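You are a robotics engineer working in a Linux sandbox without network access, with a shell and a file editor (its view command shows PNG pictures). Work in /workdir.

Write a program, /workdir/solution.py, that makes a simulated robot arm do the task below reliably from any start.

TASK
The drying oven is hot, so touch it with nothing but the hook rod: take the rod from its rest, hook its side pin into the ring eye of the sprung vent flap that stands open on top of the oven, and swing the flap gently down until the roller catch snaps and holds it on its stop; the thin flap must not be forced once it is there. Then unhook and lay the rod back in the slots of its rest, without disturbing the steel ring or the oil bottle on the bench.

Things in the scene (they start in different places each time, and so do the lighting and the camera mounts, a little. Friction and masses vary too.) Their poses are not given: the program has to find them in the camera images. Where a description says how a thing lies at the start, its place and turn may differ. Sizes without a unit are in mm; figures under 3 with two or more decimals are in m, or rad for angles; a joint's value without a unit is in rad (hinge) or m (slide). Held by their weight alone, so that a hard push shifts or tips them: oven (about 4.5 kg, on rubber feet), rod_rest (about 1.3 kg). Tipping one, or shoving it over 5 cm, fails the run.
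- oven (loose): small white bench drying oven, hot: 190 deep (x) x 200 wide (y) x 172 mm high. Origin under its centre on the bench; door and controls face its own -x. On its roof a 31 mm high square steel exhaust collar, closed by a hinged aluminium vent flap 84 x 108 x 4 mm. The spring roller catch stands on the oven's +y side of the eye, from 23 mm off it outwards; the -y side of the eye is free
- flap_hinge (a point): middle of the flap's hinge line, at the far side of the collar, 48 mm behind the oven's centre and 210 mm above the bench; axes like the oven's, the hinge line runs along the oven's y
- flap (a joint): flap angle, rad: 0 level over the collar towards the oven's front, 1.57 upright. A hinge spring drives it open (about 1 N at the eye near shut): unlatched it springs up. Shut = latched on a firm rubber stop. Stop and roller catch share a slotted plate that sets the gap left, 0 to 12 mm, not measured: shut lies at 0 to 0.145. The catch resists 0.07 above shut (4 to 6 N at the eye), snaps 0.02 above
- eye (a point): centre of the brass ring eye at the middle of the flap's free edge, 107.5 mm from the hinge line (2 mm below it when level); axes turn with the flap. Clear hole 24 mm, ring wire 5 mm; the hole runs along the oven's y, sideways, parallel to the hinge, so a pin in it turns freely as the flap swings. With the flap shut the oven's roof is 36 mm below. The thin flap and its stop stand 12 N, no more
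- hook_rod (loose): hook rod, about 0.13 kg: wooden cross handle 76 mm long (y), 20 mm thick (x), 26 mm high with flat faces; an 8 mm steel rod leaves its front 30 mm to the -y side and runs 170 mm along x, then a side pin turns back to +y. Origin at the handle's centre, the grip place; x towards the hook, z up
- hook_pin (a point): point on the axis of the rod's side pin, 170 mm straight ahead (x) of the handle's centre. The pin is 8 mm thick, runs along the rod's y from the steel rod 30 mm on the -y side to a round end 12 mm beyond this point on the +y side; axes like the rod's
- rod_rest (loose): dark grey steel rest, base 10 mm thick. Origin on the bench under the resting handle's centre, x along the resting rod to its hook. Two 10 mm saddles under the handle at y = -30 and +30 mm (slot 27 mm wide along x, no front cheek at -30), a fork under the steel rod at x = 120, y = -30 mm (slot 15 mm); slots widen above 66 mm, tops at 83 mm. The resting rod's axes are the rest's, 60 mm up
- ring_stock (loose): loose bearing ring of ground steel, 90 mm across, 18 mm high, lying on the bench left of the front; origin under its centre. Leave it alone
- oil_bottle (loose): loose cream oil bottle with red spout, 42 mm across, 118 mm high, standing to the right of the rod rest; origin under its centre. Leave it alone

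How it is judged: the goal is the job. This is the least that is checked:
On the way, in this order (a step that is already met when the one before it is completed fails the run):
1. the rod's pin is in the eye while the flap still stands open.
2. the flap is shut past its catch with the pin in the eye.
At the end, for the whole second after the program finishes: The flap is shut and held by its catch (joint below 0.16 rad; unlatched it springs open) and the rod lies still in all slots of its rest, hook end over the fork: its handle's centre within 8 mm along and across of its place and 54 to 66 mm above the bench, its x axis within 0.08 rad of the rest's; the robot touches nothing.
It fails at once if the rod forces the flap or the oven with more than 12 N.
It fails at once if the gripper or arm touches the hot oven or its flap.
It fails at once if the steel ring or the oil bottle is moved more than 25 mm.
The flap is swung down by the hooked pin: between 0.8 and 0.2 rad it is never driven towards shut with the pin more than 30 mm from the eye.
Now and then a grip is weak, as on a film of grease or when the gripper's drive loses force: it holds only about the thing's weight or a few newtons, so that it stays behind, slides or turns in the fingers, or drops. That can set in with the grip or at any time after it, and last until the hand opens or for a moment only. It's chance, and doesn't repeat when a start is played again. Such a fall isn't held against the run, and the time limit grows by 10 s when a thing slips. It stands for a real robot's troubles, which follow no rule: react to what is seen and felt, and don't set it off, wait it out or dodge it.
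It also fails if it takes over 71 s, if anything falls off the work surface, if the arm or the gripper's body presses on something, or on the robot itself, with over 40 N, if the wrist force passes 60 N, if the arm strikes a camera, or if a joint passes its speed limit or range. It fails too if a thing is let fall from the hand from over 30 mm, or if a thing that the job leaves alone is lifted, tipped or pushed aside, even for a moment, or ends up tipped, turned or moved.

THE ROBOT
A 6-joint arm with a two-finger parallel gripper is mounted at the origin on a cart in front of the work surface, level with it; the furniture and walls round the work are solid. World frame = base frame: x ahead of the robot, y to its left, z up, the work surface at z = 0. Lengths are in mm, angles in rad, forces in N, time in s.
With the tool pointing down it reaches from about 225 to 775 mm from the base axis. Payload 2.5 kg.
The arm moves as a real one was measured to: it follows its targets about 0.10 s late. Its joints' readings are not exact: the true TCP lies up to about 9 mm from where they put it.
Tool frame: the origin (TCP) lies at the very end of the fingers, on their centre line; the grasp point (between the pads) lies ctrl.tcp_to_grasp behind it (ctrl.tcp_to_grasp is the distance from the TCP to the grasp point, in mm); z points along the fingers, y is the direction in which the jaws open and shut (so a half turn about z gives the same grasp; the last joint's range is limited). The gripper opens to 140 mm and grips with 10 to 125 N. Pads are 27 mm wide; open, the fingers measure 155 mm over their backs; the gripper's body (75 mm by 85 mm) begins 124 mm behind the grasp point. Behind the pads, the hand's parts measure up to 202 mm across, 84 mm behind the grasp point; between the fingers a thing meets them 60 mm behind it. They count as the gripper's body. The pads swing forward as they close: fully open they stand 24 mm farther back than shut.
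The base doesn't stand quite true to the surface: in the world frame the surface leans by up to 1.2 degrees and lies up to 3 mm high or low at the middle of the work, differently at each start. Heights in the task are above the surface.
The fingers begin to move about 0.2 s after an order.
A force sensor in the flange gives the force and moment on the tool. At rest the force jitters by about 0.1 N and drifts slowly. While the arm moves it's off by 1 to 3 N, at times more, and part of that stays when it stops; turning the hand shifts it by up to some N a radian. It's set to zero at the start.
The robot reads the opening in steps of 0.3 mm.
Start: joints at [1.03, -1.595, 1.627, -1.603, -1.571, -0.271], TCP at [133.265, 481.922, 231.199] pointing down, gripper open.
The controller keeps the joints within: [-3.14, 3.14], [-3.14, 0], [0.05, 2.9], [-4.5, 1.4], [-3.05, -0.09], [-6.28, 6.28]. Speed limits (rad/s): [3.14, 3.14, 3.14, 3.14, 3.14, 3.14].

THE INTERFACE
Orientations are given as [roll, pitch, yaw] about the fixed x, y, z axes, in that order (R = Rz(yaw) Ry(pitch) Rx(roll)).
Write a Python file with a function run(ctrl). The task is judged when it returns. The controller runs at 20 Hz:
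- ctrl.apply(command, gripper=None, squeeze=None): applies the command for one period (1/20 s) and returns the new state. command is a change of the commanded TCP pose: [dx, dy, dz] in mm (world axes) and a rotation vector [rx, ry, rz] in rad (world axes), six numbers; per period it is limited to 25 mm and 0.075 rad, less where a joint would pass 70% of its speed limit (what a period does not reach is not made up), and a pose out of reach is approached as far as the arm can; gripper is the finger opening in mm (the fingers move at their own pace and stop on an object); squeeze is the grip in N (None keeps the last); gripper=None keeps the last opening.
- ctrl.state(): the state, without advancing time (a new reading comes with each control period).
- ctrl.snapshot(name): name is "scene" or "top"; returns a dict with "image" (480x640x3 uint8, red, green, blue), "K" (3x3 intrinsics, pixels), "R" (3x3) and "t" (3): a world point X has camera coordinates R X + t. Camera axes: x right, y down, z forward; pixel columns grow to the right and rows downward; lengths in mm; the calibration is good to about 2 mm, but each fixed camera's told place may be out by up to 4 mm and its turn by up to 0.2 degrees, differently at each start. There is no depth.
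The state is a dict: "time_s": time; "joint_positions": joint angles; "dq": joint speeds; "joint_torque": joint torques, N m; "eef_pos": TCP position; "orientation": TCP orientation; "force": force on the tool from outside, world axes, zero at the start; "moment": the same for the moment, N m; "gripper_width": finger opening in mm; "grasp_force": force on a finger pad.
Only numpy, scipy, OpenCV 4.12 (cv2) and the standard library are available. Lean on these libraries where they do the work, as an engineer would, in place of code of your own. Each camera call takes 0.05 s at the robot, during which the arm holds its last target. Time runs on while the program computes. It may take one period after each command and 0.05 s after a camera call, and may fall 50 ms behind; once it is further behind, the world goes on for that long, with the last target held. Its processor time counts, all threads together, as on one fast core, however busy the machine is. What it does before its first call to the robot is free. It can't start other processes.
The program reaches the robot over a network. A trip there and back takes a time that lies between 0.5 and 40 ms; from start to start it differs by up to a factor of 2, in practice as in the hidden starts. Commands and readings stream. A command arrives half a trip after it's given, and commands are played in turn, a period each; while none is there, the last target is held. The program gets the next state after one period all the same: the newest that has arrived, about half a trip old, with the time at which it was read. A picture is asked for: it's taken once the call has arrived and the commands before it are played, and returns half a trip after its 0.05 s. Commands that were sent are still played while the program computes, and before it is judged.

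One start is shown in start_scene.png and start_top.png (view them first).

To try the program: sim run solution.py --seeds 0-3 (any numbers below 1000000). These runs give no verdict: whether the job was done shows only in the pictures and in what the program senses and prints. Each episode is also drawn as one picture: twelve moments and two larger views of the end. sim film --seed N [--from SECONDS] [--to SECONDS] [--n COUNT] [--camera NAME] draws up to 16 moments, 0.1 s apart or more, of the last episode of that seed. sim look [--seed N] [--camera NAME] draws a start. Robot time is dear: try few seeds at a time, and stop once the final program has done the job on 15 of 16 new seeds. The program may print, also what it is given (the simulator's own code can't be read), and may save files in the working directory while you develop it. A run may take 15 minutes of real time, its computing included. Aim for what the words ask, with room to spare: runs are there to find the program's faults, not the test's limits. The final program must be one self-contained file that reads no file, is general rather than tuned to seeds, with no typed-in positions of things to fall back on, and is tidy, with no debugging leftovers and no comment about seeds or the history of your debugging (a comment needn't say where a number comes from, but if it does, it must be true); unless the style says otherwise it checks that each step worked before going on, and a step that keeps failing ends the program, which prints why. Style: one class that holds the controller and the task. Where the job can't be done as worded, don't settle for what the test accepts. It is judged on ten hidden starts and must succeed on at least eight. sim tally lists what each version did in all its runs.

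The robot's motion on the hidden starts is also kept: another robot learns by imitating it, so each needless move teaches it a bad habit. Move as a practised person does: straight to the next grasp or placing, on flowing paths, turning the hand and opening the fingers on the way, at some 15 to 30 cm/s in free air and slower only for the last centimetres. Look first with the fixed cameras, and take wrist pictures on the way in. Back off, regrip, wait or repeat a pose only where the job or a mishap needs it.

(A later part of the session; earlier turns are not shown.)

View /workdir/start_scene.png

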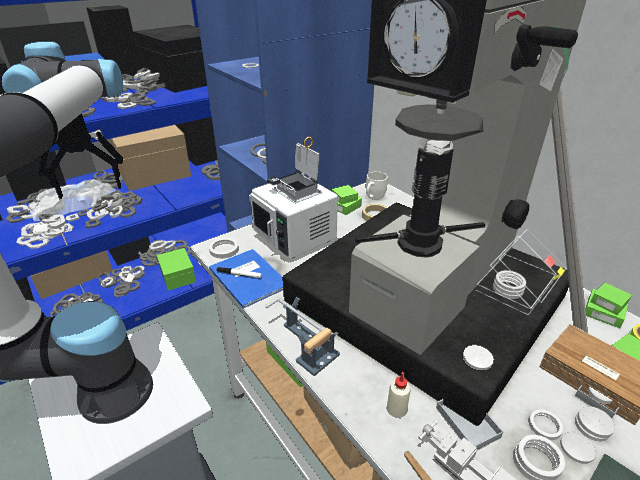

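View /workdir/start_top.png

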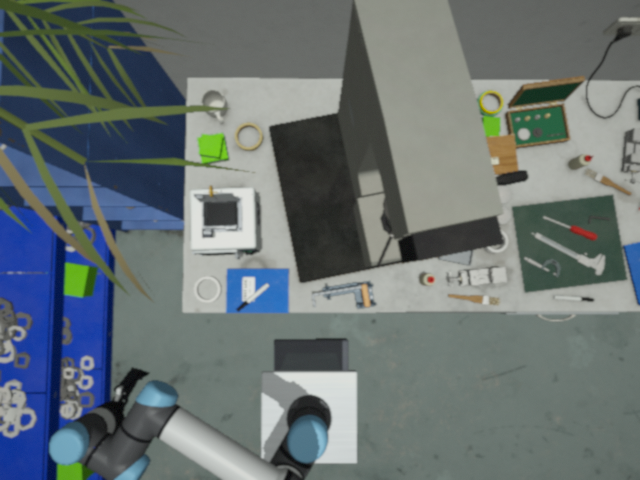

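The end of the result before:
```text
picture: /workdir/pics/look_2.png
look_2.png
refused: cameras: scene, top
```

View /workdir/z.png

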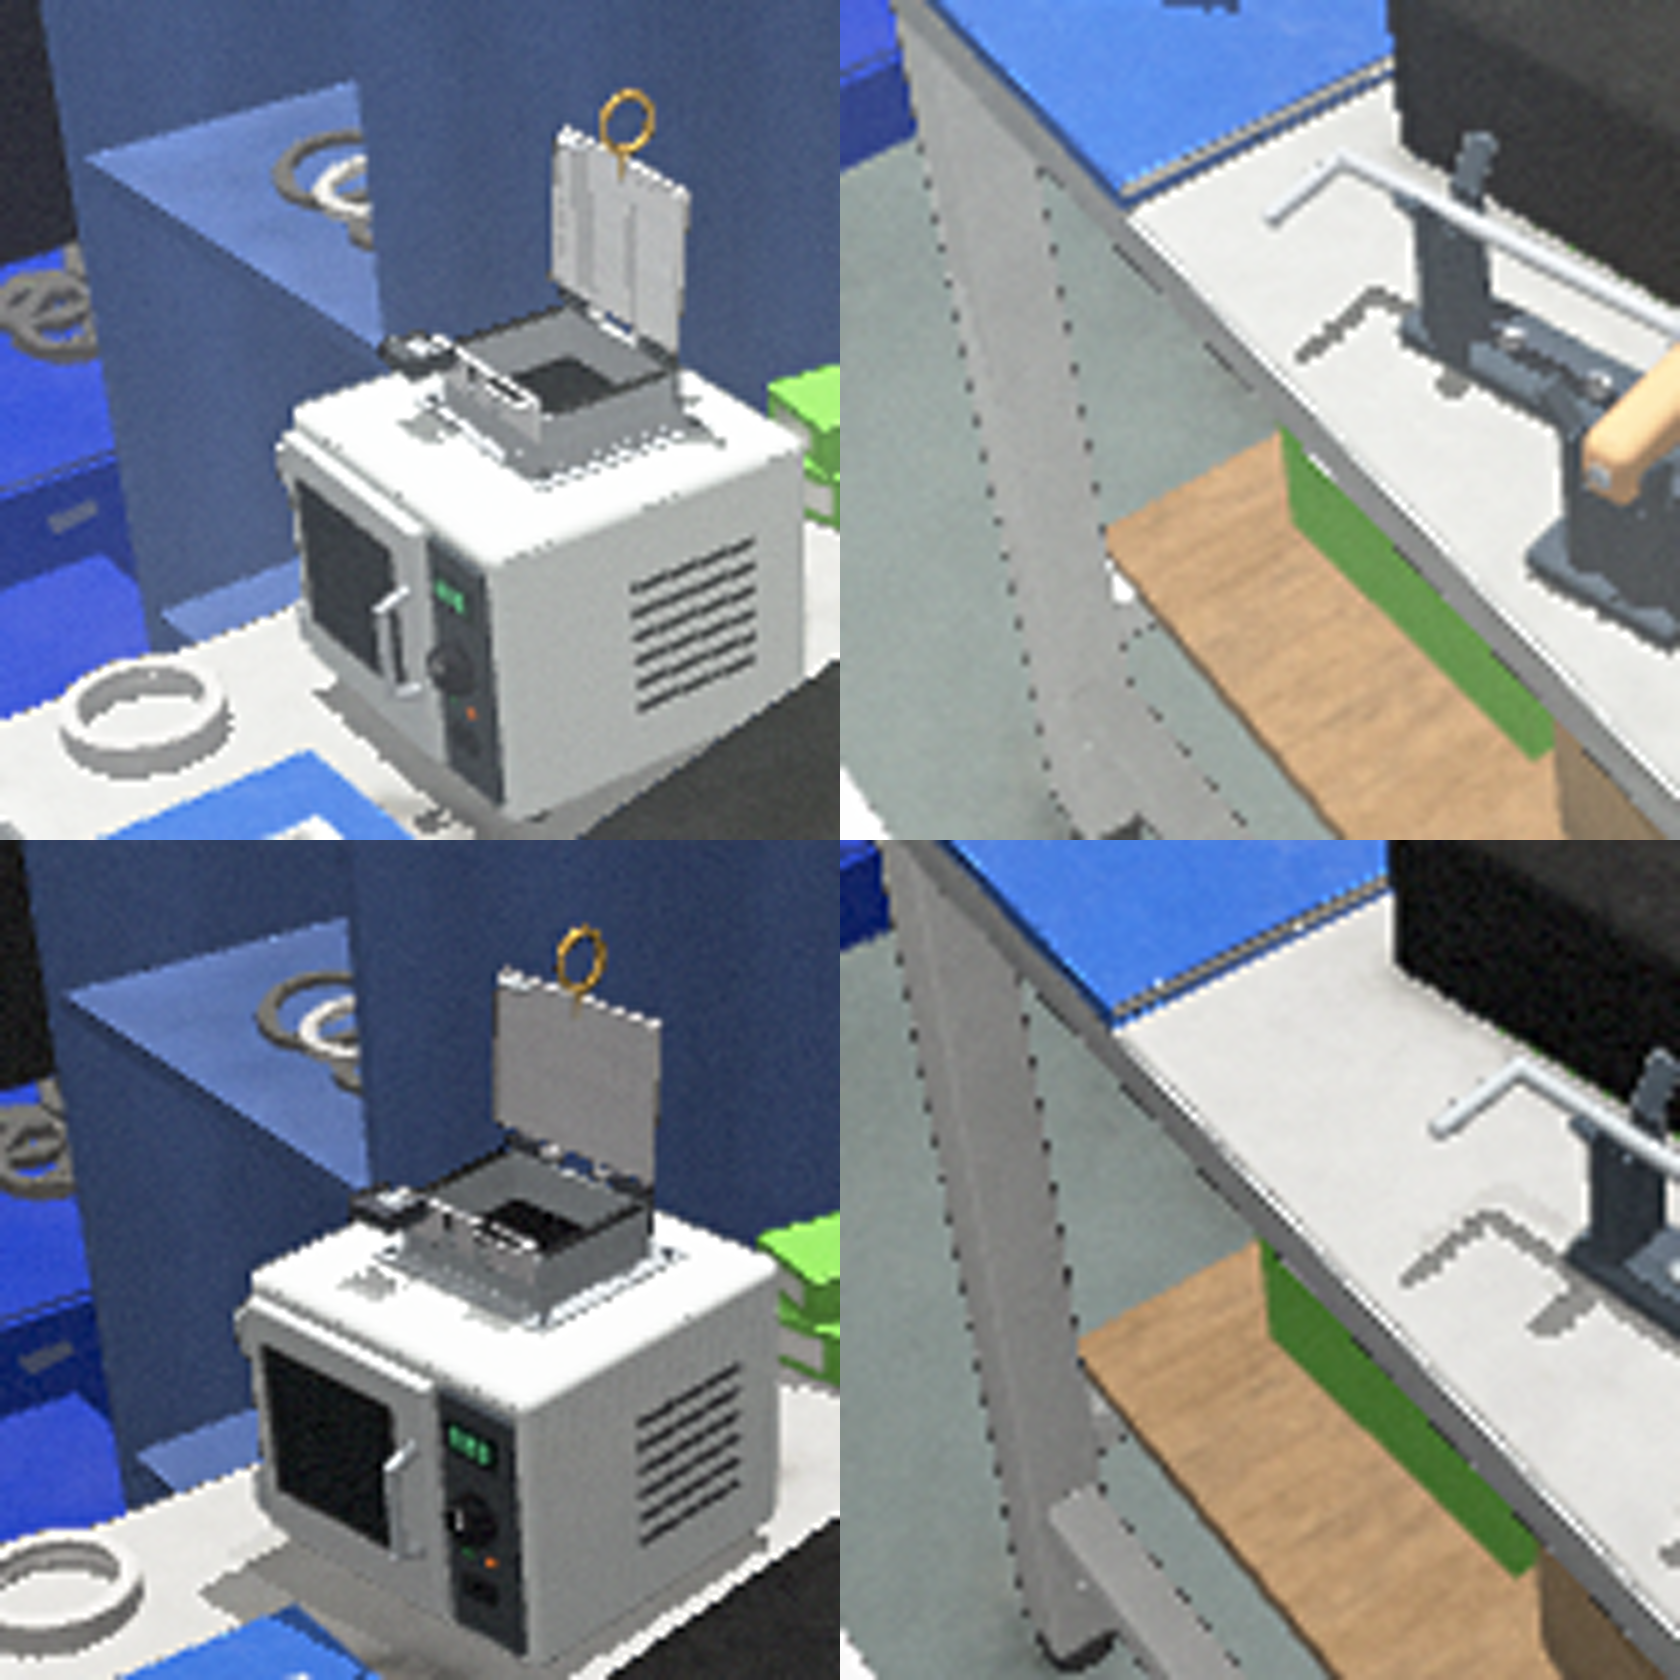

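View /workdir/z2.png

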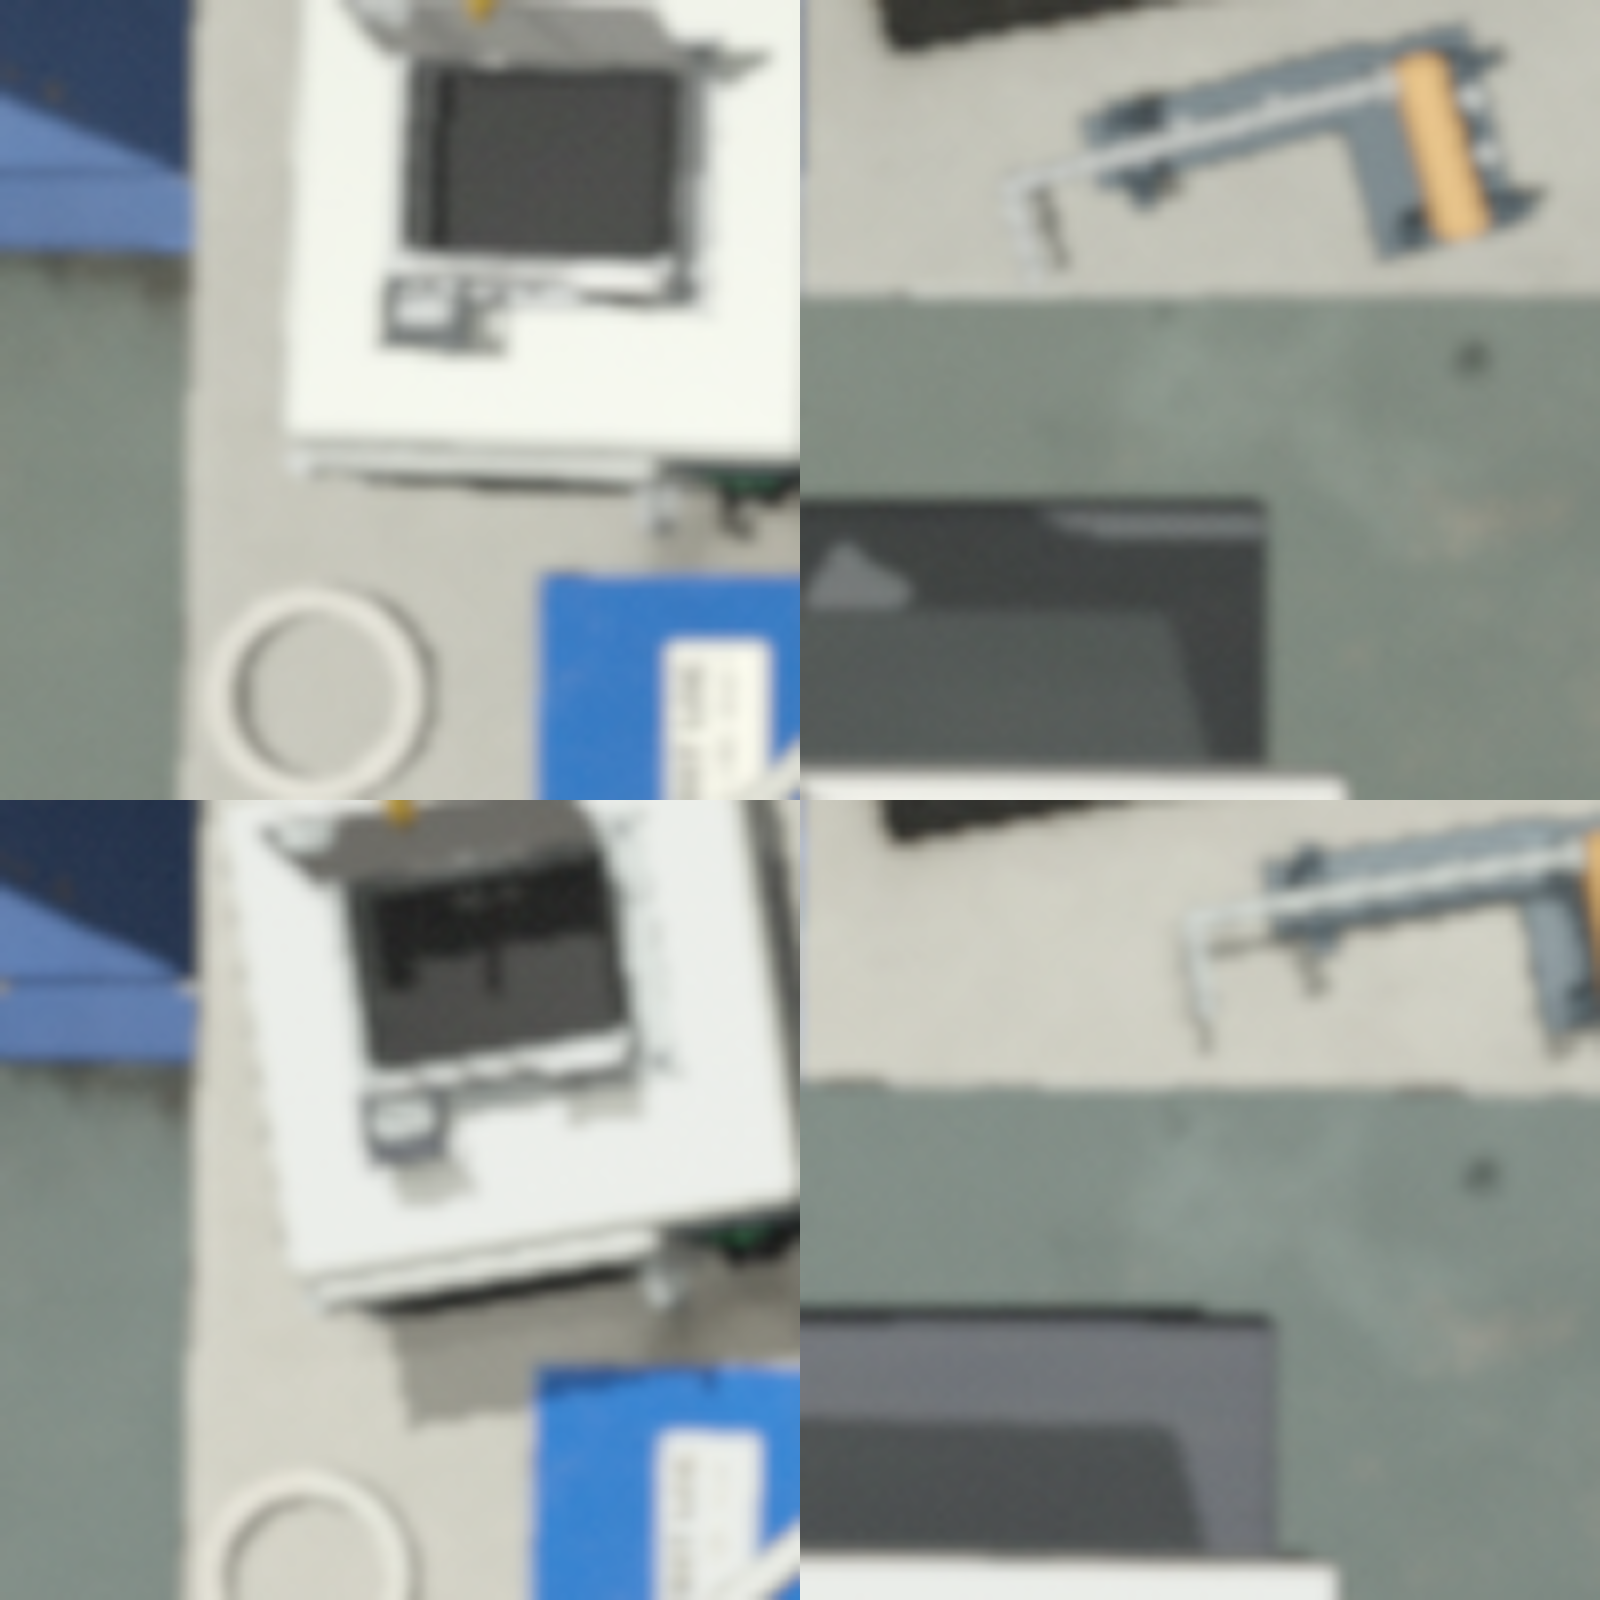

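```bash
cd /workdir; cat > v3.py <<'E'
import pickle,cv2,numpy as np
D=pickle.load(open('data/d0.pkl','rb'))
for c in D: cv2.imwrite(f'big_{c}.png',cv2.resize(D[c]['image'][:,:,::-1],None,fx=3,fy=3,interpolation=cv2.INTER_CUBIC))
E
python3 v3.py
```

View /workdir/big_scene.png

View /workdir/big_top.png

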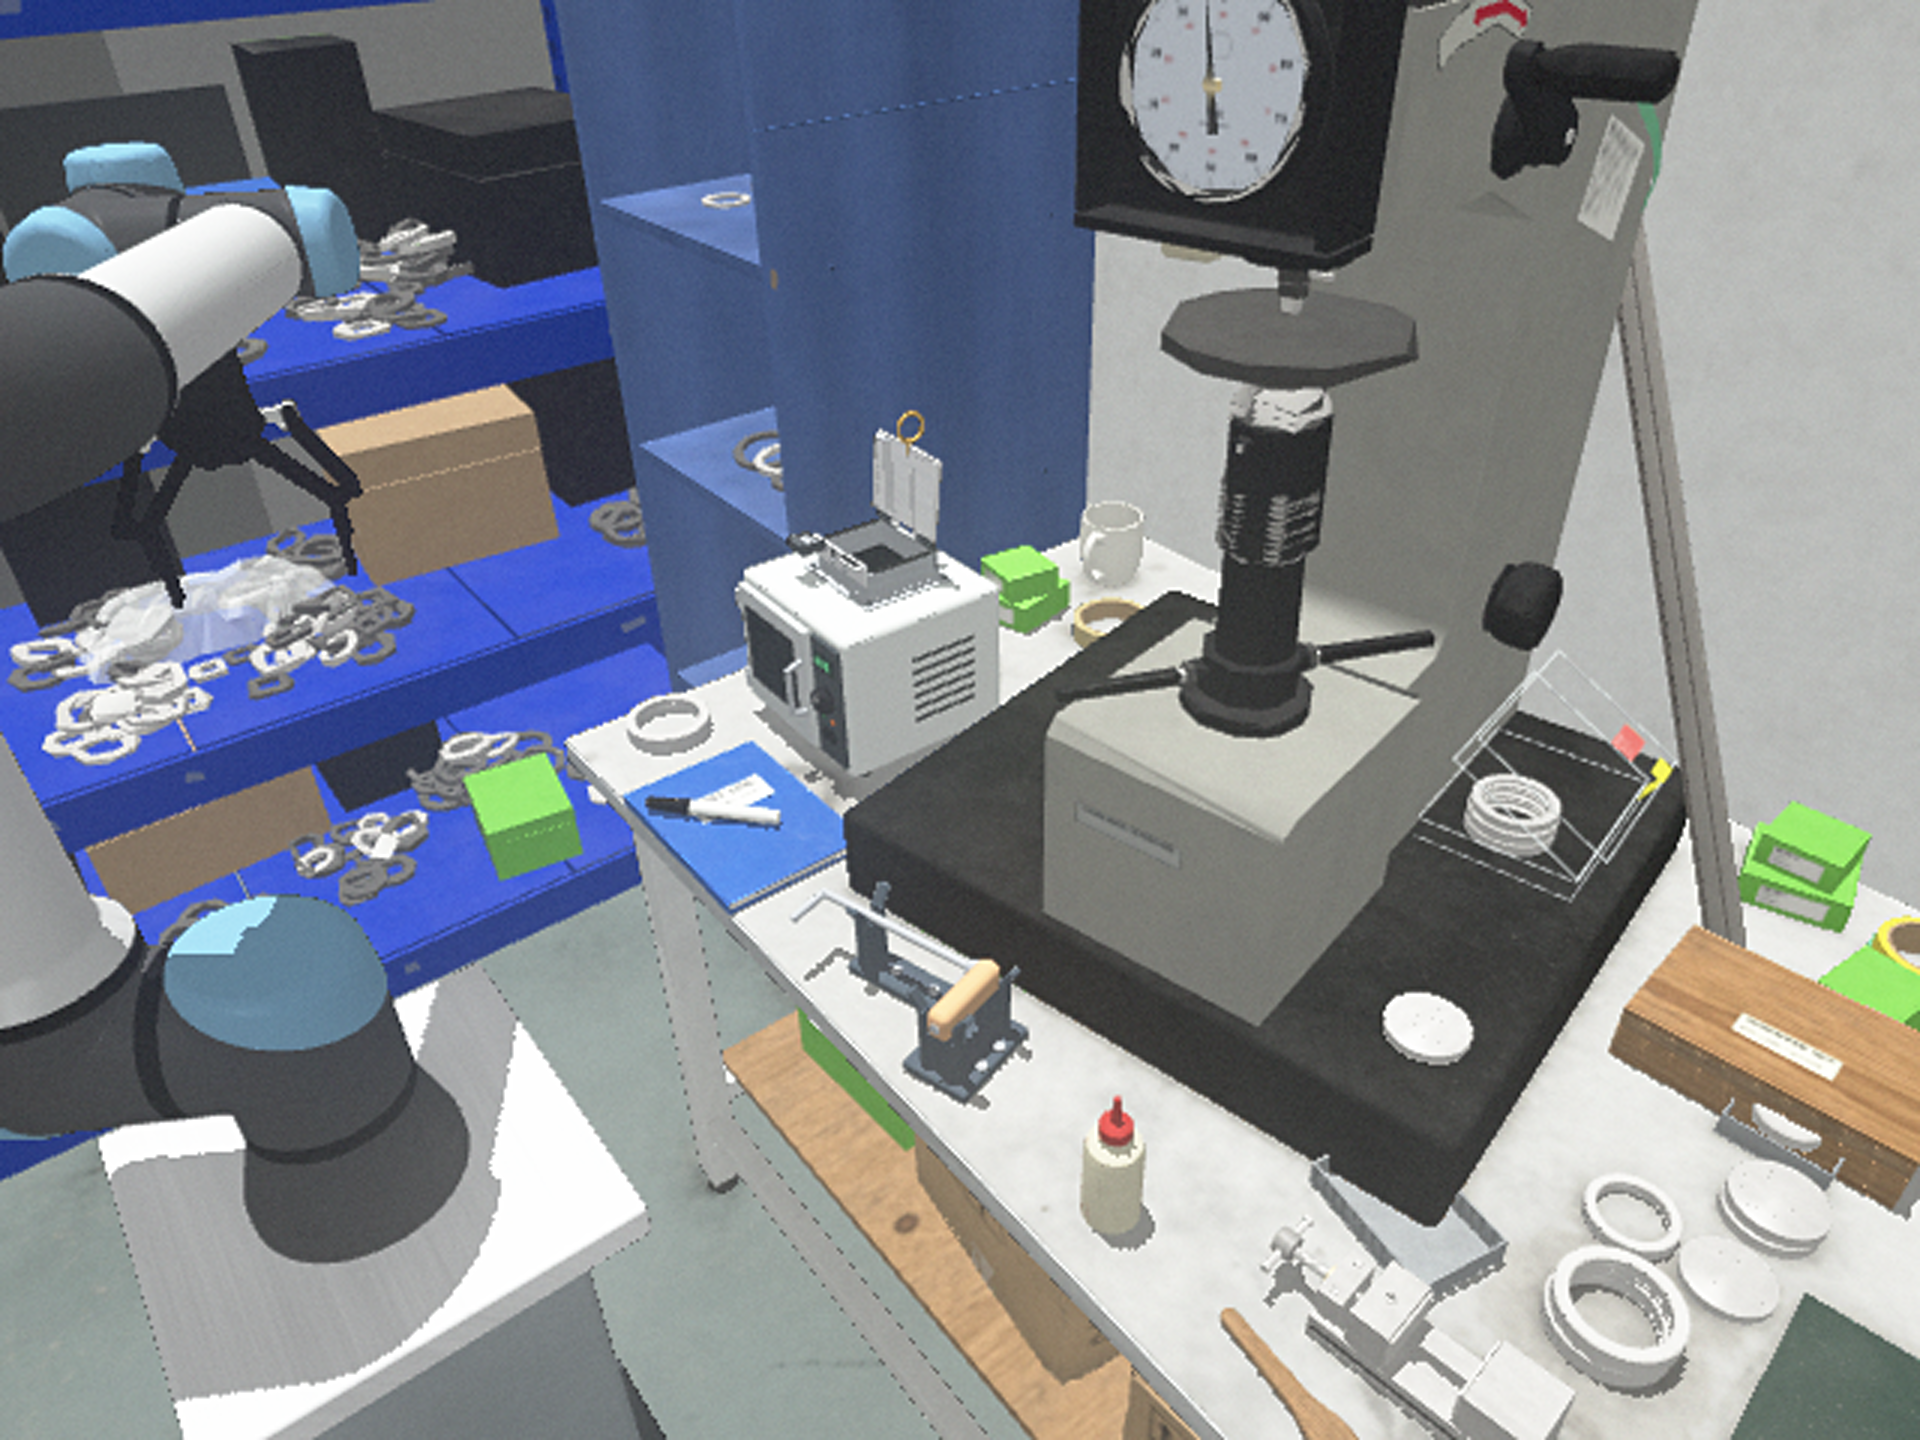

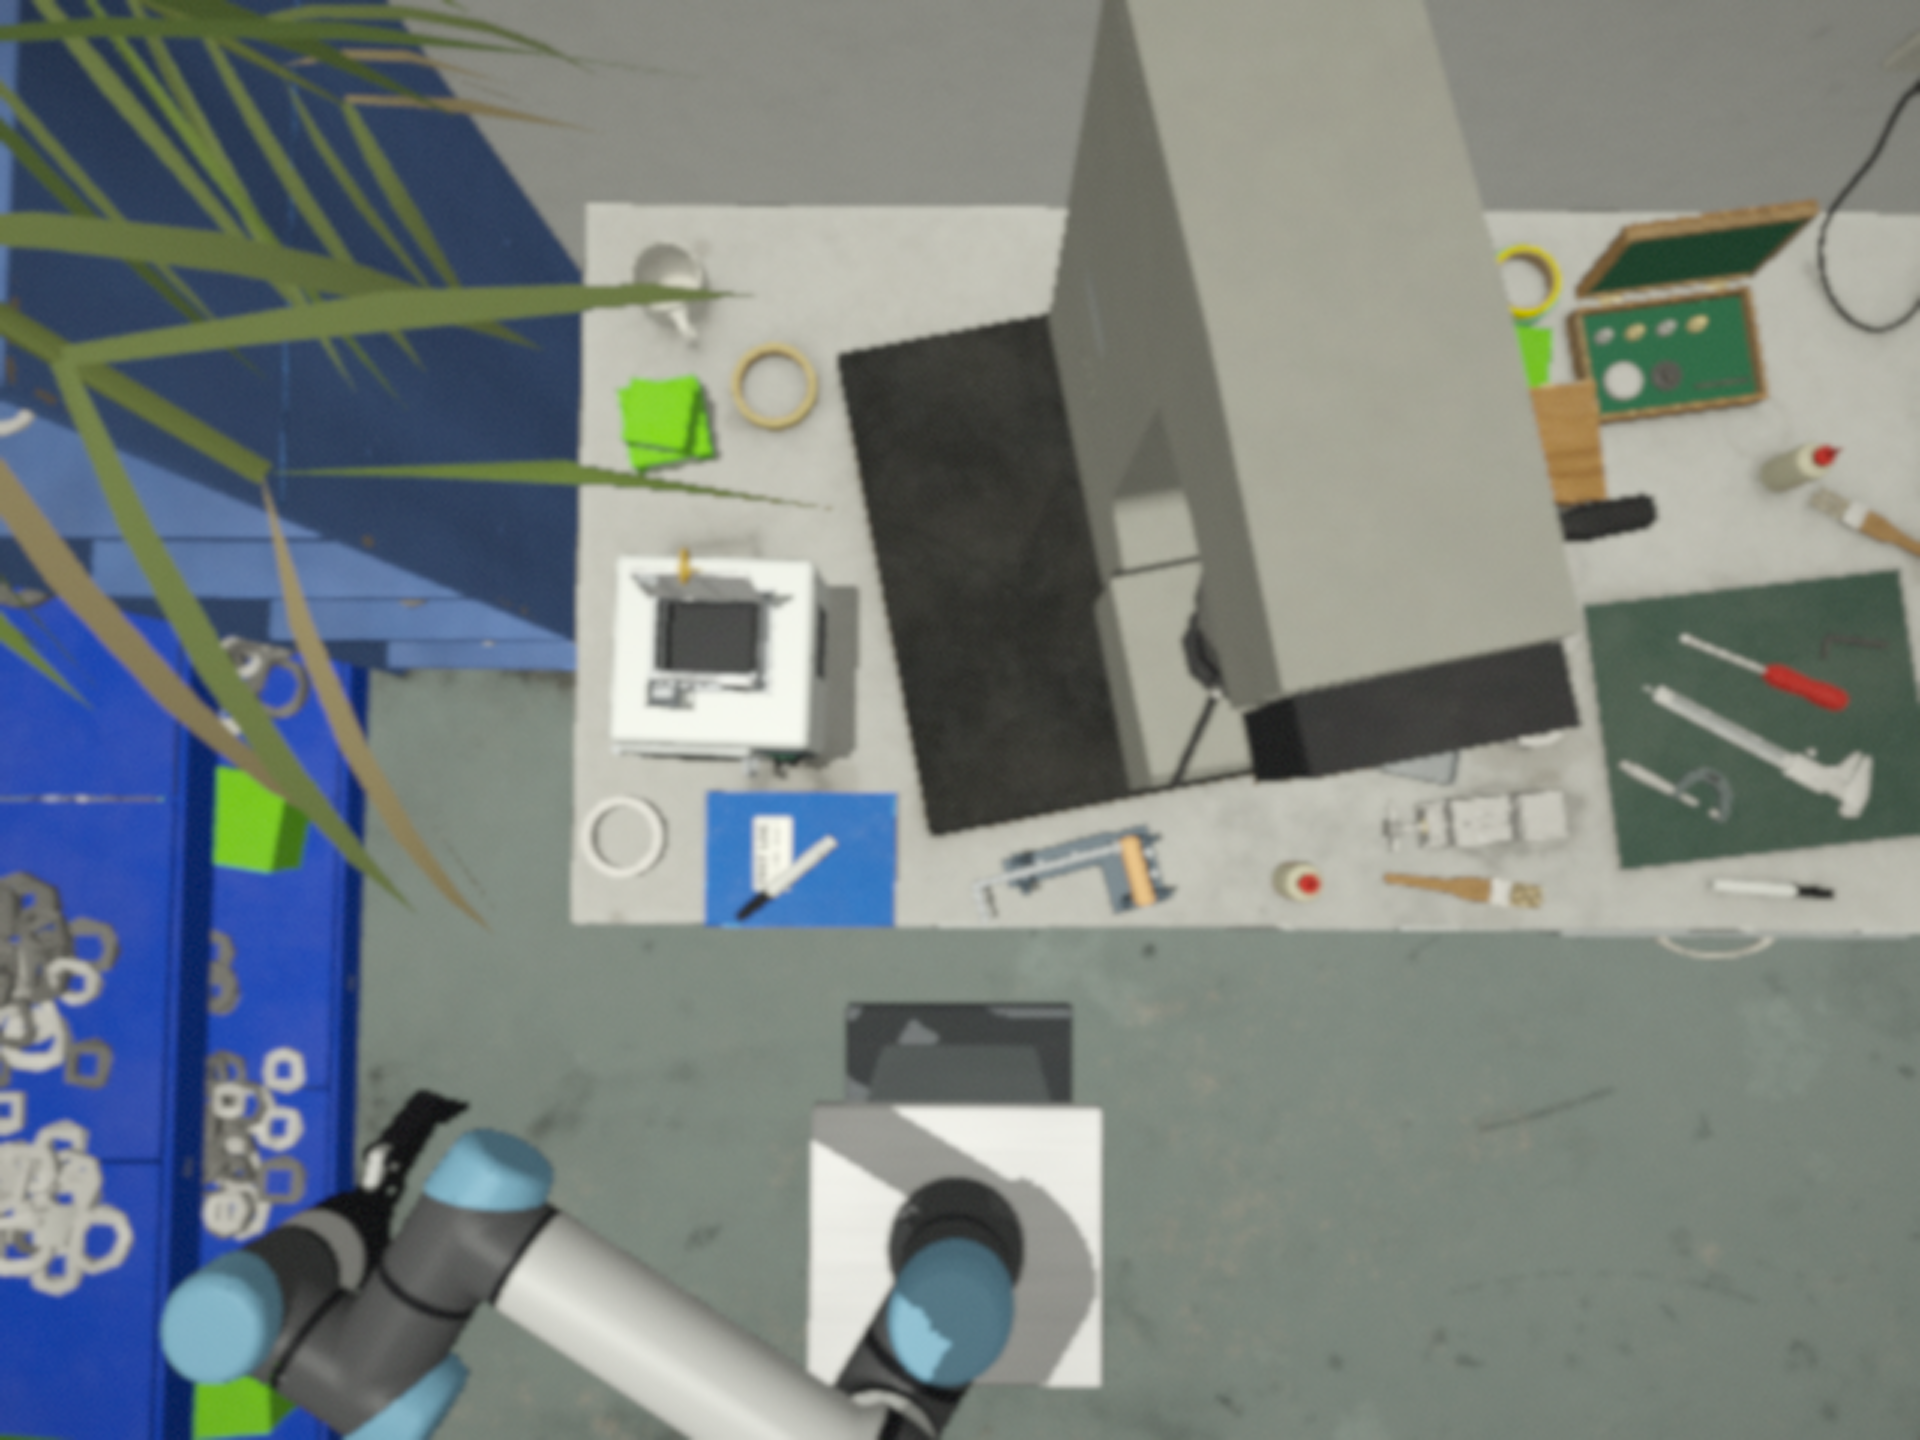

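```bash
cd /workdir; cat > tri.py <<'E'
import pickle,cv2,numpy as np
D=pickle.load(open('data/d0.pkl','rb'))
def ray(c,uv):
    d=D[c];o=-d['R'].T@d['t'];v=d['R'].T@np.linalg.inv(d['K'])@np.r_[(np.array(uv)+.5)/3-.5,1];return o,v/np.linalg.norm(v)
def tri(a,b):
    o1,v1=ray('scene',a);o2,v2=ray('top',b)
    s=np.linalg.lstsq(np.c_[v1,-v2],o2-o1,rcond=None)[0];p,q=o1+s[0]*v1,o2+s[1]*v2
    return ((p+q)/2).round(),np.linalg.norm(p-q).round(1)
def pl(c,a,z):
    o,v=ray(c,a);return (o+v*(z-o[2])/v[2]).round()
for n,a,b in [('eye',(910,426),(684,565)),('plate corner',(845,815),(930,835)),('dial bl',(1075,215),(1255,780)),('body top',(1047,735),(1148,785)),('lever',(1060,693),(1175,783)),('handle',(965,990),(1138,870)),('bend',(822,897),(977,888)),('bottle',(1118,1100),(1310,884)),('bench corner',(567,742),(573,920)),('roof fr',(845,645),(810,748)),('roof fl',(745,572),(612,742)),('roof br',(998,590),(812,563)),('ring',(668,717),(624,836))]:
    print(n,tri(a,b))
print(pl('top',(1200,930),0),pl('scene',(1435,1225),0),pl('scene',(850,885),0),pl('scene',(1260,1022),75))
E
python3 tri.py
```

```text
eye (array([698., 242., 326.]), np.float64(1.5))
plate corner (array([453.,  29.,  91.]), np.float64(0.7))
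dial bl (array([ 502., -207.,  630.]), np.float64(0.3))
body top (array([ 505., -180.,  262.]), np.float64(1.4))
lever (array([ 504., -197.,  307.]), np.float64(2.9))
handle (array([ 416., -191.,   70.]), np.float64(3.1))
bend (array([395., -20.,  61.]), np.float64(3.1))
bottle (array([ 406., -365.,  109.]), np.float64(1.3))
bench corner (array([354., 429.,   5.]), np.float64(4.2))
roof fr (array([541., 146., 180.]), np.float64(0.9))
roof fl (array([547., 342., 178.]), np.float64(0.9))
roof br (array([727., 147., 171.]), np.float64(0.7))
ring (array([448., 369.,  27.]), np.float64(4.2))
[ 348. -268.    0.] [ 565. -518.    0.] [457.  41.   0.] [ 557. -359.   75.]
```

```bash
cd /workdir; cat > v4.py <<'E'
import pickle,cv2,numpy as np
def crop(d,X,r,f):
    p=d['K']@(d['R']@np.array(X,float)+d['t']);u,v=(p[:2]/p[2]).astype(int)
    return cv2.resize(d['image'][v-r:v+r,u-r:u+r,::-1],None,fx=f,fy=f,interpolation=cv2.INTER_NEAREST)
rows=[]
def blobs(d,lo,hi):
    h=cv2.cvtColor(cv2.GaussianBlur(d['image'],(0,0),.6),cv2.COLOR_RGB2HSV)
    n,l,s,c=cv2.connectedComponentsWithStats(cv2.inRange(h,lo,hi))
    return [(c[i],s[i,4],np.median(h[l==i],0)) for i in range(1,n) if 6<s[i,4]<700]
def ray(d,uv):
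    o=-d['R'].T@d['t'];v=d['R'].T@np.linalg.inv(d['K'])@np.r_[uv,1];return o,v/np.linalg.norm(v)
ims=[]
for i in range(12):
    D=pickle.load(open(f'data/d{i}.pkl','rb'))
    A=blobs(D['scene'],(10,65,110),(27,255,255));B=blobs(D['top'],(10,65,110),(27,255,255))
    print(i,len(A),len(B))
    for a in A:
        for b in B:
            o1,v1=ray(D['scene'],a[0]);o2,v2=ray(D['top'],b[0])
            s=np.linalg.lstsq(np.c_[v1,-v2],o2-o1,rcond=None)[0];p,q=o1+s[0]*v1,o2+s[1]*v2
            m=(p+q)/2
            if np.linalg.norm(p-q)<15 and -20<m[2]<400 and np.hypot(*m[:2])<900:
                print('  ',m.round(),np.linalg.norm(p-q).round(1),a[1:],b[1:])
                if 45<m[2]<80 and m[0]<500 and m[1]>-350 and i in (0,5,7,11): ims.append(crop(D['scene'],m+[0,50,-10],55,8))
cv2.imwrite('z.png',np.vstack([np.hstack(ims[:2]),np.hstack(ims[2:4])]))
E
python3 v4.py
```

View /workdir/z.png

```text
0 9 15
   [696. 242. 325.] 0.3 (np.int32(42), array([ 20.,  93., 154.])) (np.int32(45), array([ 22., 104., 186.]))
   [ 414. -191.   63.] 2.4 (np.int32(273), array([ 18.,  79., 235.])) (np.int32(163), array([ 18., 101., 211.]))
   [ 396. -535.   12.] 7.7 (np.int32(444), array([ 15.,  95., 203.])) (np.int32(168), array([ 18., 104., 168.]))
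1 7 14
   [686. 228. 314.] 7.9 (np.int32(53), array([ 17., 116., 152.])) (np.int32(47), array([ 21., 120., 183.]))
   [ 427. -262.   62.] 7.3 (np.int32(374), array([ 19.5, 100. , 233. ])) (np.int32(177), array([ 20., 119., 196.]))
   [ 393. -519.   42.] 12.7 (np.int32(261), array([ 16., 116., 185.])) (np.int32(193), array([ 18., 112., 168.]))
2 7 12
   [682. 240. 323.] 1.9 (np.int32(46), array([ 18. , 114.5, 162.5])) (np.int32(43), array([ 21., 107., 192.]))
   [ 425. -290.   57.] 3.0 (np.int32(289), array([ 18.,  95., 223.])) (np.int32(174), array([ 20., 108., 209.]))
   [ 397. -534.    6.] 10.7 (np.int32(462), array([ 15., 108., 204.])) (np.int32(167), array([ 18., 106., 174.]))
3 20 12
   [644. 264. 319.] 1.7 (np.int32(33), array([ 20., 100., 124.])) (np.int32(30), array([ 21. , 123. , 161.5]))
   [ 407. -334.   58.] 2.1 (np.int32(369), array([ 20.,  82., 238.])) (np.int32(155), array([ 19.,  97., 208.]))
4 30 17
   [687. 223. 320.] 1.3 (np.int32(37), array([ 19., 107., 138.])) (np.int32(40), array([ 22.5, 105.5, 184.5]))
   [ 407. -306.   68.] 3.1 (np.int32(357), array([ 18.,  93., 234.])) (np.int32(155), array([ 20.,  98., 214.]))
   [ 390. -527.   37.] 8.3 (np.int32(342), array([ 15., 113., 194.])) (np.int32(165), array([ 18., 104., 186.]))
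5 16 18
   [669. 304. 331.] 3.6 (np.int32(15), array([ 19., 129., 150.])) (np.int32(47), array([ 23., 134., 201.]))
   [676. 307. 312.] 4.9 (np.int32(16), array([ 20. , 134. , 157.5])) (np.int32(47), array([ 23., 134., 201.]))
   [ 423. -317.   57.] 2.5 (np.int32(345), array([ 21.,  88., 241.])) (np.int32(153), array([ 23.,  92., 213.]))
6 11 18
   [715. 247. 321.] 0.7 (np.int32(42), array([ 19. , 103.5, 133.5])) (np.int32(36), array([ 22. ,  83.5, 166. ]))
   [ 423. -305.   70.] 1.2 (np.int32(359), array([ 18.,  88., 234.])) (np.int32(141), array([ 19.,  92., 197.]))
7 10 13
   [674. 284. 335.] 3.0 (np.int32(17), array([ 20., 113., 146.])) (np.int32(44), array([ 23. , 122.5, 160. ]))
   [680. 289. 310.] 2.0 (np.int32(14), array([ 20. , 103.5, 127.5])) (np.int32(44), array([ 23. , 122.5, 160. ]))
   [ 404. -162.   58.] 2.8 (np.int32(295), array([ 19.,  90., 227.])) (np.int32(169), array([ 20., 110., 197.]))
8 9 18
   [682. 287. 314.] 0.7 (np.int32(35), array([ 18., 103., 138.])) (np.int32(49), array([ 22., 111., 197.]))
   [ 410. -217.   67.] 3.9 (np.int32(320), array([ 18.,  95., 232.])) (np.int32(159), array([ 21., 100., 215.]))
   [ 393. -525.   41.] 12.7 (np.int32(300), array([ 15., 111., 203.])) (np.int32(184), array([ 18. , 114.5, 191. ]))
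9 9 16
   [689. 276. 327.] 10.2 (np.int32(12), array([ 19.5, 118. , 150. ])) (np.int32(37), array([ 22., 101., 182.]))
   [695. 280. 304.] 4.5 (np.int32(15), array([ 19., 118., 133.])) (np.int32(37), array([ 22., 101., 182.]))
   [ 424. -263.   65.] 4.7 (np.int32(323), array([ 16., 103., 218.])) (np.int32(162), array([ 18. , 109.5, 205. ]))
10 6 15
   [672. 310. 323.] 2.4 (np.int32(47), array([ 18., 106., 171.])) (np.int32(46), array([ 21. ,  90. , 204.5]))
   [ 420. -210.   66.] 1.8 (np.int32(309), array([ 17., 103., 226.])) (np.int32(157), array([ 19., 105., 204.]))
   [ 395. -525.   30.] 12.0 (np.int32(357), array([ 15., 114., 176.])) (np.int32(166), array([ 17., 103., 173.]))
11 8 14
   [656. 248. 311.] 1.7 (np.int32(40), array([ 19. , 111.5, 149. ])) (np.int32(38), array([ 22. , 118.5, 170. ]))
   [ 409. -277.   61.] 1.7 (np.int32(339), array([ 17.,  97., 227.])) (np.int32(179), array([ 19., 109., 202.]))
```

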